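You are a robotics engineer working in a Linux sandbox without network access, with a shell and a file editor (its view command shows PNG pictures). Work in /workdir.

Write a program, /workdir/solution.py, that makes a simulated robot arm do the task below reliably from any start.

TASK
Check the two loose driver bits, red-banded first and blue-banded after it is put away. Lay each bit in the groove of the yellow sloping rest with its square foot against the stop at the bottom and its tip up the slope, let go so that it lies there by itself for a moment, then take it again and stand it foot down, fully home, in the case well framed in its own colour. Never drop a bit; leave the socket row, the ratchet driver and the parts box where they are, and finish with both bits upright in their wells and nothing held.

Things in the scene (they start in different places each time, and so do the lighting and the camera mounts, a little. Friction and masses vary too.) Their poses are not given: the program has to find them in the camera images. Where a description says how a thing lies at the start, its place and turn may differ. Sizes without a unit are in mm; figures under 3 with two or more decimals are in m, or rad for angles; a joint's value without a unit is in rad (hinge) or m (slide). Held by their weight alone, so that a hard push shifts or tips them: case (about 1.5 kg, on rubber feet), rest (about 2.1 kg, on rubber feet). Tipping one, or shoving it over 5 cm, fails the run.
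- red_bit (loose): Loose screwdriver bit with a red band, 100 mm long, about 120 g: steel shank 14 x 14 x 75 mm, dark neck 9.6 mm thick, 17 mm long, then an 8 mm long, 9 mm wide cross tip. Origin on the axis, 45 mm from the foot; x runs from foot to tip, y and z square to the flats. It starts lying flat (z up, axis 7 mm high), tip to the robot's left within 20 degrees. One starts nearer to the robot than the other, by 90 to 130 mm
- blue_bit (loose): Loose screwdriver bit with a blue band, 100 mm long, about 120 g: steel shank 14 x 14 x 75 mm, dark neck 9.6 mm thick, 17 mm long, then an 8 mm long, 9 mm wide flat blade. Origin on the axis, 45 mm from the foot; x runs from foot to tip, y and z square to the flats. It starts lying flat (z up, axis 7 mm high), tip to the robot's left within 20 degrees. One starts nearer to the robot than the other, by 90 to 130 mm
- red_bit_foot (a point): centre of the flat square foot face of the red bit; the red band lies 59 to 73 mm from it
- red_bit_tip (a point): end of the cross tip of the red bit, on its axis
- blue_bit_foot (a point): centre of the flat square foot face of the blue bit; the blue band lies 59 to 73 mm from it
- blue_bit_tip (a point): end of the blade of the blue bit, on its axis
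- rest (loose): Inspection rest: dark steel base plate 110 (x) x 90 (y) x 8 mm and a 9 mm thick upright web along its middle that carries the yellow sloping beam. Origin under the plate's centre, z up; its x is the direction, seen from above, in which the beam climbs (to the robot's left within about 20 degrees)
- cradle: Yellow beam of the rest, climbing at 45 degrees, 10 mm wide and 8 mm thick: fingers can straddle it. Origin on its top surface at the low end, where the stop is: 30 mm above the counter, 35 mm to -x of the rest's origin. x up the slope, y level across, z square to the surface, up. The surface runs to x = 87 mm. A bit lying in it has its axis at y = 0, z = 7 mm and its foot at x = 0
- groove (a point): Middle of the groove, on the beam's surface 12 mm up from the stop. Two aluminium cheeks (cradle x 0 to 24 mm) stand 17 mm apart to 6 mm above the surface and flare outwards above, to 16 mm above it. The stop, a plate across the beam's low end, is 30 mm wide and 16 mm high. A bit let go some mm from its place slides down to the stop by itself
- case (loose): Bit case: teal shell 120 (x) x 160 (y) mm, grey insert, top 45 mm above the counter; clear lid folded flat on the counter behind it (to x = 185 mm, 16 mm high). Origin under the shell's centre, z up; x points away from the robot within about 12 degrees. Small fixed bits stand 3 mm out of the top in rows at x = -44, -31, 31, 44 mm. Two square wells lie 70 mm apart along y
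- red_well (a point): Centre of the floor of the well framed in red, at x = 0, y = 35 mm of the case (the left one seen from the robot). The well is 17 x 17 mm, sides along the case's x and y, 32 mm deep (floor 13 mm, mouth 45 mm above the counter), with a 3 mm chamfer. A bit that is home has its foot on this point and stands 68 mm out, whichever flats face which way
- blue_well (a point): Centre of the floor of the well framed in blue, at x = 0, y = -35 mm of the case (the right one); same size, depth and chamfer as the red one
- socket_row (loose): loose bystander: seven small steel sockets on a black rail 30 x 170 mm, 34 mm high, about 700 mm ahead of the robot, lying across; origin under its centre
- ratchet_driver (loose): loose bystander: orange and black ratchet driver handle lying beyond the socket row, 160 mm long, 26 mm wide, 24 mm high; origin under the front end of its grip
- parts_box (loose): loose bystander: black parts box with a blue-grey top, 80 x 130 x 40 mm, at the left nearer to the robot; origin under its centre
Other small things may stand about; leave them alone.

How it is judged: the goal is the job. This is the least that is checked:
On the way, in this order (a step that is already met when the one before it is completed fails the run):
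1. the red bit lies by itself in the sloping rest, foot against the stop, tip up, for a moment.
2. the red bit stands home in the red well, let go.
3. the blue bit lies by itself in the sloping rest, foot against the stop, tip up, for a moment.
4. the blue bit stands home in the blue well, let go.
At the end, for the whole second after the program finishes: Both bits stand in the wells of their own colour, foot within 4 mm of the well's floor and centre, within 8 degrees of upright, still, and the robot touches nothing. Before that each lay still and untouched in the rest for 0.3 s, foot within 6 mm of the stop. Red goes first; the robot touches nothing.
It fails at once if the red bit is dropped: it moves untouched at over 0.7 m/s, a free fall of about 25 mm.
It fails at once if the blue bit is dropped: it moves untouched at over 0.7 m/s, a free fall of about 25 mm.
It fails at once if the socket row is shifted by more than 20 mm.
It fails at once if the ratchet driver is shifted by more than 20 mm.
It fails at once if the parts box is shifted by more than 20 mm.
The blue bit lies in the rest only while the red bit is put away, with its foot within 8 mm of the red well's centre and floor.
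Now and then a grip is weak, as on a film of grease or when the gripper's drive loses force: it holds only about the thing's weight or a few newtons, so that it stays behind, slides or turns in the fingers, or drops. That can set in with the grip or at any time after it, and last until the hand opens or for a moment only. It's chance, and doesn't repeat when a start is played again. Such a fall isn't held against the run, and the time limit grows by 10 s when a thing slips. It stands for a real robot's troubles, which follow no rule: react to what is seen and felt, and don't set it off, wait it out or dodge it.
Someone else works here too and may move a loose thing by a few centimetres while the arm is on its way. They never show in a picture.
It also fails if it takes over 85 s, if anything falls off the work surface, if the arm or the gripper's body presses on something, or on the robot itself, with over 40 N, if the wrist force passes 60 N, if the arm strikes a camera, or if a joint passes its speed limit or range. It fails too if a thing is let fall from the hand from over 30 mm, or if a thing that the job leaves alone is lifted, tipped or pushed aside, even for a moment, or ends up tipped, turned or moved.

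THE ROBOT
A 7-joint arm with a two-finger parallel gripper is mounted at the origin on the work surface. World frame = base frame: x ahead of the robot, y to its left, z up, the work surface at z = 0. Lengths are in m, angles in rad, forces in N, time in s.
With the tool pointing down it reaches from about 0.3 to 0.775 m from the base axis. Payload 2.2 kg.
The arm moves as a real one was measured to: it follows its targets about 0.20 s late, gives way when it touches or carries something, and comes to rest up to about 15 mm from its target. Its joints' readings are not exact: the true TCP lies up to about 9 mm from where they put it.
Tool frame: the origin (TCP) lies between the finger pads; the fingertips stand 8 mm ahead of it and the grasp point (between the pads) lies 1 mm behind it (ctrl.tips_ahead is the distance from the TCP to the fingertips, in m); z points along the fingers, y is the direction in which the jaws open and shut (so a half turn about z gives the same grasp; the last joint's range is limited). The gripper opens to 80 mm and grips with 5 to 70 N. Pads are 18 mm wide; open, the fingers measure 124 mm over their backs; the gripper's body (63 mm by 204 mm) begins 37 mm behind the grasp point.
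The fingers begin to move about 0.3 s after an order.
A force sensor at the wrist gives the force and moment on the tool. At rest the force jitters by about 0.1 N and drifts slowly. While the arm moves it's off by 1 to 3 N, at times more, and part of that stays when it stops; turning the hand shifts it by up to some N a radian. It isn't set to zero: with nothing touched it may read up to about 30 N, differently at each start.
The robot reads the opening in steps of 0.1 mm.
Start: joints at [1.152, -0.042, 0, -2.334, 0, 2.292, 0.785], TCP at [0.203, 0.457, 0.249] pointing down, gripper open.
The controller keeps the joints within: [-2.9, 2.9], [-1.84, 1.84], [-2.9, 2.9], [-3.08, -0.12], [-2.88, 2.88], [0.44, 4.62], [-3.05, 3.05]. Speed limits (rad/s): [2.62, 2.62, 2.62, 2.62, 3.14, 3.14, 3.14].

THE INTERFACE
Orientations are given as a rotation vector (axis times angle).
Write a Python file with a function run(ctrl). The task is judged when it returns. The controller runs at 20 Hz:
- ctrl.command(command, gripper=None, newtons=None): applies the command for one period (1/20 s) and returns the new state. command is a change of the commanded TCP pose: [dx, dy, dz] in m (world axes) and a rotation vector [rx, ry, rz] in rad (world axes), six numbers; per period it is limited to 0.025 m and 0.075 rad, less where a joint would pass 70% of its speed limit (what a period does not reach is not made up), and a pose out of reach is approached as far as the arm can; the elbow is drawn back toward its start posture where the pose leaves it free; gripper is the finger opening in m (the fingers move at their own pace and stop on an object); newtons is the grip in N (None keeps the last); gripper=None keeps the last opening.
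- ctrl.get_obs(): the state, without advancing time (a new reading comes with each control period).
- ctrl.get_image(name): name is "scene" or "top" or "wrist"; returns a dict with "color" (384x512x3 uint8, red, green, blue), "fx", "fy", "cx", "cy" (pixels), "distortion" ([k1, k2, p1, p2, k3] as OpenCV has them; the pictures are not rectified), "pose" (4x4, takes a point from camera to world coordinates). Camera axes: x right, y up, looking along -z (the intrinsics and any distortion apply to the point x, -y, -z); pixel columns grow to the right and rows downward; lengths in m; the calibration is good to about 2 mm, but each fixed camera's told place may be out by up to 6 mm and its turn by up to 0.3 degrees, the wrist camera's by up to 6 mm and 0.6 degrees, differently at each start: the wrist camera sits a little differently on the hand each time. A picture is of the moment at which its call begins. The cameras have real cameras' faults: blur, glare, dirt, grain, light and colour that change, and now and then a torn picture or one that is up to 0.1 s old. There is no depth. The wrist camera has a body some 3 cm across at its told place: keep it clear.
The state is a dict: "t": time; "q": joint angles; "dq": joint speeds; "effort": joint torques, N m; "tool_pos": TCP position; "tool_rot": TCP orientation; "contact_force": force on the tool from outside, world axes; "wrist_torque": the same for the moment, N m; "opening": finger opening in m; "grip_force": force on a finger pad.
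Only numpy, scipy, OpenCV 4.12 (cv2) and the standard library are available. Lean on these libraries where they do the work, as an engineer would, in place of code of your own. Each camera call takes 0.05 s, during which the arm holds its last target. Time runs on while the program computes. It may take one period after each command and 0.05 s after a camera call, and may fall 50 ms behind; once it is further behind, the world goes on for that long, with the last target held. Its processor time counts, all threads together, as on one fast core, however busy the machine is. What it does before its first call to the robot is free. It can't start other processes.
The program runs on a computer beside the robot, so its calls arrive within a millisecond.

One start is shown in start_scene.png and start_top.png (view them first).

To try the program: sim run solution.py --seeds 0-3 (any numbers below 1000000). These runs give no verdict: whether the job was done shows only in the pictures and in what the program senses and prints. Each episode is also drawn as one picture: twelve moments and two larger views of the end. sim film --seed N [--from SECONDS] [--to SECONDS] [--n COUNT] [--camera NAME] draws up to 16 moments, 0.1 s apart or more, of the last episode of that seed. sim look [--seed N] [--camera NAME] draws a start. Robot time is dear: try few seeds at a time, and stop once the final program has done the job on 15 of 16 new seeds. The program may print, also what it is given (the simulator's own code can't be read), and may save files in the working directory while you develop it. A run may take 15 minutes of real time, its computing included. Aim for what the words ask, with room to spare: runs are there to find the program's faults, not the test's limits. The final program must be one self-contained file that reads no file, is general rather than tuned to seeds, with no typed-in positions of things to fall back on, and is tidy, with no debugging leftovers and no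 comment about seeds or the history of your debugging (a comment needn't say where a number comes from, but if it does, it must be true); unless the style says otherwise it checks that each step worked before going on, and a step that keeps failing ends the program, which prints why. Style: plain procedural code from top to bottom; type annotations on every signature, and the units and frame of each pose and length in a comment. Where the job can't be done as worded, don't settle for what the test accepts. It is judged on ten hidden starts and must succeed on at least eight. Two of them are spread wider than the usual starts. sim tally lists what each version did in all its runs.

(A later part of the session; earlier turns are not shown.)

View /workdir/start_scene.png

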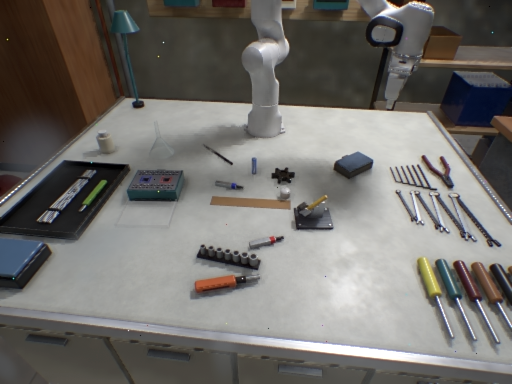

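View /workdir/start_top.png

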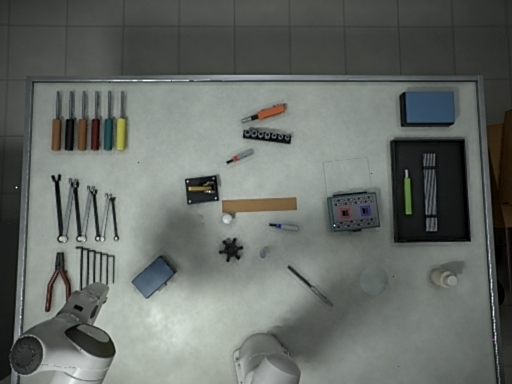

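```bash
cd /workdir; cat > part1.py <<'E'
"""Check two driver bits in the sloping rest, then stand each in its well of the case.

Each bit is picked off the counter, laid in the rest, taken again at a steeper angle to the
fingers and lowered into its well. The fixed cameras say roughly where things are; just before
each contact a model of the thing is fitted to the edges in a wrist picture.

Lengths are in m (mm where marked), angles in rad, forces in N, times in s. Frames:
  world   the robot's base: x ahead, y left, z up.
  tool    at the TCP: z along the fingers, y along the jaws' travel, x toward the wrist camera.
  bit     at the centre of the foot: x toward the tip, z square to the upper flat.
  rest, cradle, case   as in the task's description.
A "pose" is a 4x4 matrix that takes points from a thing's frame to the frame named with it.
A "stance" is a tool pose in the world as (x, y, z, heading, tilt): at tilt 0 the fingers point
down and tool x points along the heading; a positive tilt swings the fingers toward the heading.
"""
from dataclasses import dataclass, field
from itertools import product
from typing import Any, NamedTuple, NoReturn, Sequence

import cv2
import numpy as np
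from scipy.ndimage import map_coordinates, maximum_filter, uniform_filter1d
from scipy.optimize import least_squares
from scipy.spatial.transform import Rotation

Array = np.ndarray
MM = 1e-3
DEG = np.pi / 180
UP = np.array([0.0, 0.0, 1.0])


# ---------------------------------------------------------------- poses

def make_pose(place: Sequence[float], heading: float = 0.0, climb: float = 0.0) -> Array:
    """Pose at `place` (m) whose x axis has this heading and climbs at this angle (rad)."""
    pose = np.eye(4)
    pose[:3, :3] = Rotation.from_euler("ZY", [heading, -climb]).as_matrix()
    pose[:3, 3] = place
    return pose


def nudge(twist: Sequence[float]) -> Array:
    """Pose made of a shift (m) and a rotation vector (rad), six numbers."""
    pose = np.eye(4)
    pose[:3, :3] = cv2.Rodrigues(np.array(twist[3:6], float))[0]
    pose[:3, 3] = twist[:3]
    return pose


def gap(goal: Array, pose: Array) -> Array:
    """Shift (m) and rotation vector (rad), in world axes, from one world pose to `goal`."""
    turn = Rotation.from_matrix(goal[:3, :3] @ pose[:3, :3].T).as_rotvec()
    return np.r_[goal[:3, 3] - pose[:3, 3], turn]


def shifted(pose: Array, twist: Array) -> Array:
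    """A world pose moved by a shift (m) and a rotation vector (rad) in world axes."""
    moved = nudge(twist)
    moved[:3, :3] = moved[:3, :3] @ pose[:3, :3]
    moved[:3, 3] += pose[:3, 3]
    return moved


def apply(pose: Array, points: Any) -> Array:
    """Points (m) taken from a thing's frame to the frame its pose is given in."""
    return np.asarray(points) @ pose[:3, :3].T + pose[:3, 3]


def heading_of(pose: Array) -> float:
    """Heading (rad, world) of a pose's x axis, read from its level y axis."""
    return float(np.arctan2(-pose[0, 1], pose[1, 1]))


def stance_pose(stance: Array) -> Array:
    """Tool pose (world) of a stance."""
    return make_pose(stance[:3], stance[3], stance[4]) @ np.diag([1.0, -1.0, -1.0, 1.0])


# ---------------------------------------------------------------- models of the things

# Paints. The first five are also the channels of a picture. An edge between two paints is
# sought in the channel of the lower one; steel may be lighter or darker than what is behind it.
RED, BLUE, YELLOW, TEAL, DARK, STEEL, PLAIN, UNKNOWN = range(8)
NAMES = {RED: "red", BLUE: "blue"}


class Box(NamedTuple):
    pose: Array  # of its centre, in the frame of the thing it belongs to
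    half: Array  # half its size, m
    paint: int


class Cue(NamedTuple):
    """A channel is higher by about `contrast` at some points of a thing than at others."""
    channel: int
    high: Array  # m, the thing's frame
    low: Array  # m, the thing's frame
    contrast: float


def box(paint: int, x: Sequence[float], y: Sequence[float], z: Sequence[float],
        frame: Array = np.eye(4)) -> Box:
    """Box that spans the given ranges (mm) in `frame`, a pose in the thing's frame."""
    spans = np.sort([x, y, z]) * MM
    return Box(frame @ make_pose(spans.mean(axis=1)), np.diff(spans).ravel() / 2, paint)


def placed(model: list[Box], pose: Array) -> list[Box]:
    """A model's boxes in the frame that `pose` is given in."""
    return [part._replace(pose=pose @ part.pose) for part in model]


def grid(x: Sequence[float], y: Sequence[float], z: Sequence[float]) -> Array:
    """All combinations of the coordinates (mm) as points (m)."""
    return np.array(list(product(x, y, z))) * MM


SLOPE = 45 * DEG
HALF_SHANK = 7 * MM
WELL_DEPTH = 32 * MM
CRADLE = make_pose((-35 * MM, 0, 30 * MM), 0, SLOPE)  # rest frame
SEAT = CRADLE @ make_pose((0, 0, HALF_SHANK))  # a bit that lies in the groove, rest frame
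WELL_Y = {RED: 35, BLUE: -35}  # mm, case frame
HOME = {paint: make_pose((0, y * MM, 13 * MM), 0, 90 * DEG)  # a bit that is home, case frame
        for paint, y in WELL_Y.items()}


def bit_model(paint: int) -> list[Box]:
    """A bit (bit frame); its round neck is an eight-sided prism."""
    rolls = [nudge([0, 0, 0, angle * DEG, 0, 0]) for angle in (0, 90, 45, 135)]
    return [box(STEEL, (0, 75), (-7, 7), (-7, 7)),
            box(paint, (59, 73), (-7.2, 7.2), (-7.2, 7.2)),
            *[box(DARK, (75, 92), (-4.7, 4.7), (-1.95, 1.95), roll) for roll in rolls],
            *[box(DARK, (92, 100), (-4.5, 4.5), (-1.2, 1.2), roll)
              for roll in rolls[:2 if paint == RED else 1]]]


def hand_model(opening: float) -> list[Box]:
    """The room that the fingers take (tool frame) at this opening (m)."""
    inner = opening / 2 / MM
    return [box(UNKNOWN, (-half, half), (side * (inner + near), side * (inner + far)), z)
            for side in (-1, 1)
            for half, near, far, z in ((10.5, 0, 16, (-12, 9.5)), (13, 3, 24, (-24, -8)),
                                       (14, 3, 30, (-50, -20)))]


BIT = {paint: bit_model(paint) for paint in NAMES}
REST = [box(DARK, (-55, 55), (-45, 45), (0, 8)),
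        box(YELLOW, (0, 87), (-5, 5), (-8, 0), CRADLE),
        box(UNKNOWN, (-6, 26), (-19, 19), (-10, 18), CRADLE),  # the stop and the cheeks
        box(UNKNOWN, (-40, 34), (-4.5, 4.5), (8, 20))]  # the foot of the web
CASE = [box(TEAL, (-60, 60), (-80, 80), (0, 44)),
        box(PLAIN, (-56, 56), (-76, 76), (40, 45)),
        box(UNKNOWN, (-70, -59), (-20, 20), (15, 43)),  # the catch
        *[part for paint, y in WELL_Y.items() for part in (
            box(paint, (-17, 17), (y - 17, y + 17), (44, 45.2)),
            box(PLAIN, (-12, 12), (y - 12, y + 12), (44, 45.25)))]]


def frame_points(y: float, half: float) -> Array:
    """Points (m, case frame) on a square of half side `half` (mm) round the well at `y` (mm)."""
    points = grid(np.linspace(-half, half, 5), np.linspace(-half, half, 5), [45])
    return points[np.abs(points[:, :2]).max(axis=1) > 0.9 * half * MM] + (0, y * MM, 0)


# The first cue of each thing is a small patch of colour from which the search starts.
NECK_POINTS = grid([80, 85, 90, 95], [-2, 2], [2])
BEAM_POINTS = apply(CRADLE, grid([35, 45, 55, 65, 75, 82], [-2, 2], [0]))
BIT_CUES = {paint: [
    Cue(paint, grid([62, 66, 70], [-4, 0, 4], [7]),
        np.r_[grid([66], [-22, 22], [0]), grid([35, 45, 88], [0], [5])], 0.25),
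    Cue(DARK, NECK_POINTS, grid([82, 90, 98], [-13, 13], [-5]), 0.35),
    Cue(DARK, NECK_POINTS, np.r_[grid([10, 25, 40, 52], [0], [7]), grid([114], [-4, 4], [-5])], 0.3),
] for paint in NAMES}
REST_CUES = [
    Cue(YELLOW, BEAM_POINTS, apply(CRADLE, grid([35, 55, 75], [-14, 14], [-4])), 0.2),
    Cue(DARK, grid([-40, -20, 0, 20, 40], [-40, 40], [8]),
        grid([-40, -20, 0, 20, 40], [-52, 52], [4]), 0.5),
    Cue(DARK, grid([50], [-28, -18, 18, 28], [8]), grid([63], [-28, -18, 18, 28], [4]), 0.5)]
CASE_CUES = [
    *[Cue(paint, frame_points(y, 14.5), frame_points(y, 24), 0.2) for paint, y in WELL_Y.items()],
    Cue(DARK, np.r_[grid([-57, 57], [-50, 0, 50], [44]), grid([-30, 0, 30], [-77, 77], [44])],
        np.r_[grid([-80, 80], [-50, 0, 50], [44]), grid([-30, 0, 30], [-100, 100], [44])], 0.4)]


# ---------------------------------------------------------------- pictures

class Picture(NamedTuple):
    channels: Array  # (5, rows, columns): redness, blueness, yellowness, tealness, darkness
    matrix: Array  # pinhole camera matrix, pixels
    pose: Array  # of the camera (x right, y down, z ahead), world


class Edges(NamedTuple):
    points: Array  # m, the thing's frame
    normals: Array  # unit vectors in the picture, toward the side that has the paint
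    paints: Array


def develop(shot: dict[str, Any]) -> Picture:
    """Rectify a camera's picture, balance it on the counter's white and split it by paint."""
    matrix = np.array([[shot["fx"], 0, shot["cx"]], [0, shot["fy"], shot["cy"]], [0, 0, 1]])
    colour = cv2.undistort(shot["color"], matrix, np.asarray(shot["distortion"]))
    colour = cv2.GaussianBlur(colour.astype(np.float32), (0, 0), 0.6)
    sample = colour[::6, ::6].reshape(-1, 3)
    light = sample.sum(axis=1)
    white = np.median(sample[light >= np.percentile(light, 60)], axis=0)
    r, g, b = cv2.split(colour / np.maximum(white, 1))
    channels = np.maximum([r - g - abs(g - b), b - g - abs(g - r),
                           np.minimum(r, g) - b - abs(r - g) / 2, np.minimum(g, b) - r], 0)
    return Picture(np.concatenate([channels, [1 - (r + g + b) / 3]]), matrix,
                   shot["pose"] @ np.diag([1.0, -1.0, -1.0, 1.0]))


def project(picture: Picture, points: Array) -> Array:
    """Pixels (column, row) of points (m, world)."""
    local = (points - picture.pose[:3, 3]) @ picture.pose[:3, :3] @ picture.matrix.T
    return local[..., :2] / np.maximum(local[..., 2:], 1 * MM)


def in_view(picture: Picture, pixels: Array, margin: float) -> Array:
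    """Which pixels lie more than `margin` pixels inside the picture."""
    size = np.array(picture.channels.shape[:0:-1])
    return ((pixels > margin) & (pixels < size - 1 - margin)).all(axis=-1)


def read(picture: Picture, image: Array, points: Array) -> Array:
    """Values of one of the picture's images at points (m, world)."""
    pixels = np.rint(project(picture, points)).astype(int)
    return image[pixels[..., 1].clip(0, image.shape[0] - 1), pixels[..., 0].clip(0, image.shape[1] - 1)]


def cue_scores(picture: Picture, cues: list[Cue], turns: Array, places: Array) -> Array:
    """How well (0 to 1) the cues are met with the thing at each rotation and place (m, world)."""
    score = np.ones(len(places))
    for cue in cues:
        high, low = (read(picture, picture.channels[cue.channel],
                          points @ turns.transpose(0, 2, 1) + places[:, None]).mean(axis=1)
                     for points in (cue.high, cue.low))
        share = np.maximum(high - low, 0) / cue.contrast
        score *= share / (share + 0.5)
    return score ** (1 / len(cues))


def search(picture: Picture, cues: list[Cue], centre: Array, span: float, step: float,
           headings: Array) -> tuple[Array, float]:
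    """Best level pose (world) of a thing, and its score.

    Its origin is sought at the height of `centre` (m, world), within about `span` (m) of it in
    x and y, on a grid of `step` (m) and at the given headings (rad).
    """
    anchor = cues[0].high.mean(axis=0)
    patch = np.ptp(cues[0].high, axis=0).max() / 2
    offsets = np.arange(-span - 0.05, span + 0.05, step)
    spots = np.stack(np.meshgrid(offsets, offsets, [anchor[2]]), axis=-1)[:, :, 0] + centre
    colour = read(picture, picture.channels[cues[0].channel], spots)
    blobs = cv2.GaussianBlur(colour, (0, 0), patch / step) - cv2.GaussianBlur(colour, (0, 0), 3 * patch / step)
    peaks = blobs == maximum_filter(blobs, 5)
    starts = spots[peaks][np.argsort(-blobs[peaks])[:10]]
    coarse = grid(*2 * [np.arange(-2, 3) * patch / 3 / MM], [0])
    fine = grid(*2 * [np.arange(-3, 4) * patch / 9 / MM], [0])
    for around in (coarse, fine):
        anchors = np.repeat((starts[:, None] + around).reshape(-1, 3), len(headings), axis=0)
        turns = np.tile(Rotation.from_euler("z", headings[:, None]).as_matrix(),
                        (len(anchors) // len(headings), 1, 1))
        places = anchors - turns @ anchor
        scores = cue_scores(picture, cues, turns, places)
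        tied = scores >= 0.99 * scores.max()
        best = scores.argmax()
        tied &= np.linalg.norm(places - places[best], axis=1) < 15 * MM
        heading = np.angle((turns[tied, 0, 0] + 1j * turns[tied, 1, 0]).mean())
        starts, headings = anchors[[best]], heading + np.arange(-10, 11, 2) * DEG
    return make_pose(places[tied].mean(axis=0), heading), float(scores[best])


def cast(picture: Picture, boxes: list[Box], pixels: Array) -> tuple[Array, Array]:
    """Paint and depth (m, along the camera's axis) of the nearest box (world) at each pixel."""
    rays = np.c_[pixels, np.ones(len(pixels))] @ np.linalg.inv(picture.matrix).T @ picture.pose[:3, :3].T
    paints, depths = np.full(len(rays), PLAIN), np.full(len(rays), np.inf)
    for part in boxes:
        eye = (picture.pose[:3, 3] - part.pose[:3, 3]) @ part.pose[:3, :3]
        pace = 1 / (part.pose[:3, :3].T @ rays.T + 1e-12)
        middle, spread = -eye[:, None] * pace, part.half[:, None] * abs(pace)
        enter, leave = (middle - spread).max(axis=0), (middle + spread).min(axis=0)
        hit = (enter < leave) & (enter > 0) & (enter < depths)
        paints[hit], depths[hit] = part.paint, enter[hit]
    return paints, depths


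def outline(picture: Picture, model: list[Box], pose: Array, others: list[Box]) -> Edges:
    """Points where the paint changes on a thing at `pose` (world), seen past `others` (world)."""
    points, tangents = [], []
    for part, axis in product(model, range(3)):
        if part.paint != UNKNOWN and part.half[axis] > 1.5 * MM:
            count = int(np.clip(part.half[axis] / MM, 4, 24))
            spots = [(-1, 1)] * 3
            spots[axis] = np.linspace(-1, 1, count + 2)[1:-1]
            points.append(apply(part.pose, np.array(list(product(*spots))) * part.half))
            tangents.append(np.tile(part.pose[:3, axis], (4 * count, 1)))
    points, tangents = np.concatenate(points), np.concatenate(tangents)
    world = apply(pose, points)
    pixels = project(picture, world)
    normals = (project(picture, apply(pose, points + tangents * MM)) - pixels)[:, ::-1] * (1, -1)
    length = np.linalg.norm(normals, axis=1)
    normals /= length[:, None] + 1e-9
    paints, depths = cast(picture, placed(model, pose) + others,
                          np.r_[pixels + 0.15 * normals, pixels - 0.15 * normals])
    paints, depths = paints.reshape(2, -1), depths.reshape(2, -1)
    depth = (world - picture.pose[:3, 3]) @ picture.pose[:3, 2]
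    keep = ((paints[0] != paints[1]) & (paints.max(axis=0) != UNKNOWN) & (length > 0.4)
            & (depths.min(axis=0) > depth - 1.5 * MM) & in_view(picture, pixels, 6))
    normals[paints[1] < paints[0]] *= -1
    return Edges(points[keep], normals[keep], paints.min(axis=0)[keep])


def find_edges(picture: Picture, edges: Edges, pose: Array, reach: float) -> tuple[Array, Array]:
    """The pixel of the best matching edge within `reach` pixels of each model point, and
    whether there is one; `pose` is the thing's (world)."""
    pixels = project(picture, apply(pose, edges.points))
    steps = np.arange(-reach - 1, reach + 1.1, 0.5)
    line = pixels[:, None] + steps[:, None] * edges.normals[:, None]
    channel = np.broadcast_to(np.minimum(edges.paints, DARK)[:, None], line.shape[:2])
    values = map_coordinates(picture.channels, [channel, line[..., 1], line[..., 0]], order=1, mode="nearest")
    rise, steps = values[:, 4:] - values[:, :-4], steps[2:-2]
    rise = np.where((edges.paints == STEEL)[:, None], abs(rise), rise)
    inner = rise[:, 1:-1]
    peaks = np.where((inner >= rise[:, :-2]) & (inner > rise[:, 2:]), inner, 0)
    best = (peaks / (1 + (steps[1:-1] / reach) ** 2)).argmax(axis=1)
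    rows = np.arange(len(best))
    before, top, after = (rise[rows, best + k] for k in range(3))
    offset = steps[best + 1] + 0.25 * (after - before) / np.maximum(2 * top - before - after, 1e-6)
    found = peaks[rows, best] > 0.045
    return pixels + np.where(found, offset, 0)[:, None] * edges.normals, found


def align(picture: Picture, edges: Edges, pose: Array, prior: Array, pivot: Array, leeway: Array,
          reach: float) -> Array:
    """Pose (world) that brings the model's points onto the edges found round `pose`.

    It may differ from `prior` (world) by about `leeway` (three shifts in m and three turns in
    rad, along the axes of `pivot`, a pose in the thing's frame). Blur makes a paint look wider
    or narrower than it is, so each paint's edges get a common offset too.
    """
    pixels, found = find_edges(picture, edges, pose, reach)
    unpivot = np.linalg.inv(pivot)
    points, normals, paints = apply(unpivot, edges.points[found]), edges.normals[found], edges.paints[found]
    weights = np.where(paints == STEEL, 0.5, 1.0) / (0.25 * reach)
    base = prior @ pivot

    def misfit(x: Array) -> Array:
        miss = project(picture, apply(base @ nudge(x[:6] * leeway), points)) - pixels[found]
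        miss = ((miss * normals).sum(axis=1) + 0.5 * x[6:][paints]) * weights
        return np.r_[np.sign(miss) * np.sqrt(np.log1p(miss ** 2)), 2 * x]

    start = np.r_[gap(np.linalg.inv(base) @ pose @ pivot, np.eye(4)) / leeway, np.zeros(STEEL + 1)]
    x = least_squares(misfit, start, method="lm", ftol=1e-3, max_nfev=200).x
    return base @ nudge(x[:6] * leeway) @ unpivot


def support(picture: Picture, edges: Edges, pose: Array) -> float:
    """Share of a model's points that lie on an edge at `pose` (world), each paint counting alike."""
    if len(edges.points) < 12:
        return 0.0
    pixels, found = find_edges(picture, edges, pose, 3)
    good = found & (np.linalg.norm(pixels - project(picture, apply(pose, edges.points)), axis=1) < 1.5)
    counts = np.bincount(edges.paints)
    weights = np.minimum(counts, 25)[edges.paints] / counts[edges.paints]
    return float(np.average(good, weights=weights))


def fit(picture: Picture, model: list[Box], guess: Array, pivot: Array, leeway: Array,
        others: list[Box]) -> tuple[Array, float]:
    """Pose (world) of a thing near `guess` (world) from its edges, and the pose's support."""
    pose = guess
    for reach in (12, 6, 3, 2):
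        edges = outline(picture, model, pose, others)
        if len(edges.points) < 12:
            return guess, 0.0
        pose = align(picture, edges, pose, guess, pivot, leeway, reach)
    return pose, support(picture, edges, pose)


def pad_edges(picture: Picture, tool: Array, opening: float) -> Edges:
    """The far and the outer edge of each dark finger pad's face toward the wrist camera (tool
    frame), with the tool at `tool` (world) and the fingers `opening` (m) apart."""
    inner = opening / 2 / MM
    points, inward = [], []
    for side in (-1, 1):
        points += [grid([8.7], side * (inner + np.linspace(2.5, 7.5, 12)), [7.5]),
                   grid([8.7], [side * (inner + 8.9)], np.linspace(-5, 5.5, 12))]
        inward += 12 * [(0, 0, -MM)] + 12 * [(0, -side * MM, 0)]
    points = np.concatenate(points)
    along = np.cross(inward, (1, 0, 0))
    tangents = project(picture, apply(tool, points + along)) - project(picture, apply(tool, points))
    normals = tangents[:, ::-1] * (-1, 1) / np.linalg.norm(tangents, axis=1)[:, None]
    return Edges(points, normals, np.full(len(points), DARK))


def fit_pads(picture: Picture, tool: Array, opening: float) -> tuple[Array, float]:
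    """Pose (world) at which the tool seems to be in a wrist picture, going by its finger pads,
    and the pose's support; `tool` (world) and `opening` (m) are what the robot reads."""
    edges = pad_edges(picture, tool, opening)
    shifts = grid(*3 * [np.arange(-9, 9.1, 1.2)])
    pixels = project(picture, apply(tool, edges.points[::2] + shifts[:, None]))
    inside, outside = (map_coordinates(picture.channels[DARK], (pixels + k * edges.normals[::2]).T[::-1],
                                       order=0, mode="nearest") for k in (3, -3))
    score = np.clip(inside - outside, -0.3, 0.3).mean(axis=0)
    pose = tool @ make_pose(shifts[score >= score.max() - 0.005].mean(axis=0))
    leeway = np.array([8 * MM] * 3 + [0.3 * DEG] * 3)
    for reach in (5, 3, 2):
        pose = align(picture, edges, pose, tool, np.eye(4), leeway, reach)
    return pose, support(picture, edges, pose)
E
cat > viz.py <<'E'
import numpy as np,cv2
def show(S,pic,items,scale=2,txt=''):
    c=pic.channels;l=1-c[4]
    im=np.stack([l+(c[1]-c[0]*.5-c[2]+c[3]*.4)*.66,l+(-c[0]*.5-c[1]*.5+c[2]*.5+c[3]*.4)*.66,l+(c[0]-c[1]*.5+c[2]*.5-c[3]*.8)*.66],-1)
    im=cv2.resize((im*210).clip(0,255).astype('u1'),None,fx=scale,fy=scale,interpolation=cv2.INTER_CUBIC)
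    for e,pose in items:
        if not len(e.points):continue
        p=S.project(pic,S.apply(pose,e.points));q,f=S.find_edges(pic,e,pose,3);g=f&(np.linalg.norm(p-q,axis=1)<1.5)
        for a,b in zip(p,g):cv2.circle(im,tuple(((a+.5)*scale*16-8).astype(int)),16,(0,255,0) if b else (255,0,255),-1,cv2.LINE_AA,4)
    cv2.putText(im,txt,(5,20),0,.6,(0,0,255),2)
    return im
def tile(ims,n):
    ims=ims+[ims[0]*0]*(-len(ims)%n);return np.vstack([np.hstack(ims[i:i+n]) for i in range(0,len(ims),n)])
E
cat > t1.py <<'E'
import pickle,time,glob,part1 as S
from part1 import *
from viz import *
np.set_printoptions(precision=2,suppress=True,linewidth=200)
l,s=pickle.load(open('d/p1.pkl','rb'))
tool=lambda o:nudge(np.r_[o['tool_pos'],o['tool_rot']])
for im,o in s:
    p=develop(im);t=time.time();T,su=fit_pads(p,tool(o),o['opening']);D=np.linalg.inv(tool(o))@T
    print(o['opening'],gap(D,np.eye(4))*1000,su,time.time()-t)
    if o is s[0][1]:fix=np.linalg.inv(p.pose)@tool(o)@np.linalg.inv(T)@p.pose
ims=[]
H=np.arange(0,360,10)*DEG
for i,(cues,model,c,piv) in {1:(CASE_CUES,CASE,(.52,.31,0),(0,0,.045)),3:(CASE_CUES,CASE,(.52,.31,0),(0,0,.045)),4:(BIT_CUES[BLUE],BIT[BLUE],(.57,-.06,.007),(.05,0,0)),5:(BIT_CUES[BLUE],BIT[BLUE],(.57,-.06,.007),(.05,0,0)),6:(REST_CUES,REST,(.44,-.2,0),(0,0,.03)),8:(REST_CUES,REST,(.44,-.2,0),(0,0,.03))}.items():
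    im,o=s[i];t0=time.time();p=develop(im);p=p._replace(pose=p.pose@fix);t1=time.time()
    g,sc=search(p,cues,np.array(c),.06,.002,H);t2=time.time();oth=placed(hand_model(o['opening']),tool(o))
    T,su=fit(p,model,g,make_pose(piv),np.array([.01,.01,.01,.01,.01,.1]),oth)
    print(i,g[:3,3]*1000,heading_of(g)/DEG,sc,T[:3,3]*1000,Rotation.from_matrix(T[:3,:3]).as_euler('ZYX')/DEG,su,t1-t0,t2-t1,time.time()-t2)
    ims.append(show(S,p,[(outline(p,model,T,oth),T)]))
cv2.imwrite('d/m.png',tile(ims,2))
top=pickle.load(open(glob.glob('d/p0*')[0],'rb'))['top'];ims=[]
for k in range(1,37):
    c=cv2.imread(f'pics/look_{k}.png');p=develop(dict(top,color=c[...,::-1].copy()));out=[];t=time.time();c=cv2.resize(c,None,fx=1,fy=1)
    for cues,z,col in((BIT_CUES[RED],.007,(0,0,255)),(BIT_CUES[BLUE],.007,(255,0,0)),(REST_CUES,0,(0,255,255)),(CASE_CUES,0,(0,255,0))):
        g,sc=search(p,cues,np.array([.5,0,z]),.45,.004,H);out.append(sc)
        a,b=project(p,apply(g,[[0,0,0],[.1,0,0]])).astype(int);cv2.arrowedLine(c,tuple(a),tuple(b),col,1)
    print(k,np.array(out),time.time()-t);ims.append(c[80:280,110:440])
cv2.imwrite('d/t.png',tile(ims,6))
E
OMP_NUM_THREADS=1 python3 t1.py
```

View /workdir/d/m.png

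View /workdir/d/t.png

```text
0.08046 [-0.57  5.93 -6.14  0.28 -0.43  0.09] 0.41666666666666663 0.05373334884643555
0.08046 [ 0.  0. -0. -0.  0. -0.] 0.0 0.03355073928833008
0.01404 [-3.41 -3.32 -2.88  0.83  0.   -0.74] 0.4583333333333333 0.05018877983093262
0.000405 [-3.19 -3.52 -2.96 -0.33  0.03 -0.09] 0.49999999999999994 0.04204702377319336
0.03996 [-1.14  6.59 -5.29  0.19 -0.15  0.01] 0.41666666666666663 0.03965020179748535
0.03996 [-11.46  -4.99   5.95  -0.09   0.01   0.26] 0.5208333333333333 0.04328441619873047
0.03996 [ 9.6   0.    6.12 -0.12  0.01  0.18] 0.24999999999999997 0.03577113151550293
0.03996 [-12.14  -5.37   7.34   0.08   0.07   0.25] 0.6458333333333334 0.05653953552246094
0.05994 [-10.49  -5.97   5.46   0.02   0.09   0.26] 0.5833333333333333 0.04355001449584961
1 [519.05 308.75   0.  ] 4.999999999999998 0.7848369755097626 [519.05 308.75   0.  ] [ 5. -0.  0.] 0.8961685823754789 0.009207725524902344 0.05308103561401367 0.04493427276611328
3 [514.72 305.16   0.  ] 5.333363422059586 0.7116509178950312 [514.72 305.16   0.  ] [ 5.33 -0.   -0.  ] 0.5568181818181817 0.009532451629638672 0.05424904823303223 0.042261600494384766
4 [576.07 -62.65   7.  ] 92.91033698989553 0.8127797338770661 [576.07 -62.65   7.  ] [92.91 -0.    0.  ] 0.586002886002886 0.013147592544555664 0.04567527770996094 0.03440570831298828
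5 [574.65 -60.41   7.  ] 92.26202656788469 0.7980358405894475 [574.65 -60.41   7.  ] [92.26  0.   -0.  ] 0.34706368899917295 0.06461930274963379 0.048539161682128906 0.03500938415527344
6 [ 440.6  -208.43    0.  ] 72.40005849742631 0.6927502653381448 [ 440.6  -208.43   -0.  ] [72.4  0.   0. ] 0.5087868480725624 0.06165814399719238 0.04461812973022461 0.027788162231445312
8 [ 434.76 -212.74    0.  ] 73.88887774471499 0.6990191022522885 [ 434.76 -212.74   -0.  ] [73.89  0.   -0.  ] 0.5583920187793426 0.008869171142578125 0.04120898246765137 0.027788639068603516
1 [0.72 0.69 0.67 0.49] 0.2165052890777588
2 [0.76 0.76 0.66 0.63] 0.2537834644317627
3 [0.77 0.76 0.65 0.55] 0.21825933456420898
4 [0.74 0.74 0.7  0.58] 0.21764564514160156
5 [0.75 0.74 0.66 0.58] 0.21197104454040527
6 [0.77 0.73 0.67 0.57] 0.2164914608001709
7 [0.76 0.76 0.7  0.6 ] 0.20836114883422852
8 [0.78 0.75 0.47 0.58] 0.21527695655822754
9 [0.76 0.75 0.64 0.57] 0.22099852561950684
10 [0.75 0.72 0.69 0.59] 0.221174955368042
11 [0.69 0.66 0.6  0.51] 0.22795724868774414
12 [0.79 0.76 0.71 0.6 ] 0.1996157169342041
13 [0.77 0.75 0.42 0.58] 0.22064423561096191
14 [0.78 0.77 0.71 0.59] 0.21776270866394043
15 [0.76 0.75 0.66 0.61] 0.2197401523590088
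16 [0.77 0.76 0.72 0.62] 0.22022366523742676
17 [0.71 0.74 0.69 0.62] 0.24241852760314941
18 [0.71 0.69 0.69 0.56] 0.21544623374938965
19 [0.78 0.76 0.41 0.61] 0.2108445167541504
20 [0.71 0.72 0.31 0.55] 0.2076585292816162
21 [0.77 0.75 0.67 0.61] 0.21001577377319336
22 [0.74 0.75 0.65 0.58] 0.21512198448181152
23 [0.75 0.74 0.46 0.61] 0.22483038902282715
24 [0.75 0.77 0.69 0.61] 0.2210702896118164
25 [0.78 0.78 0.68 0.6 ] 0.21591806411743164
26 [0.72 0.67 0.67 0.53] 0.2148754596710205
27 [0.78 0.74 0.68 0.59] 0.21442151069641113
28 [0.78 0.78 0.47 0.59] 0.21460747718811035
29 [0.73 0.76 0.64 0.59] 0.22193264961242676
30 [0.72 0.76 0.7  0.57] 0.2149829864501953
31 [0.78 0.78 0.73 0.63] 0.21183490753173828
32 [0.73 0.74 0.6  0.6 ] 0.21574926376342773
33 [0.75 0.78 0.7  0.6 ] 0.21642041206359863
34 [0.76 0.77 0.71 0.61] 0.22122669219970703
35 [0.74 0.72 0.64 0.6 ] 0.21539902687072754
36 [0.76 0.75 0.67 0.6 ] 0.21936511993408203
```

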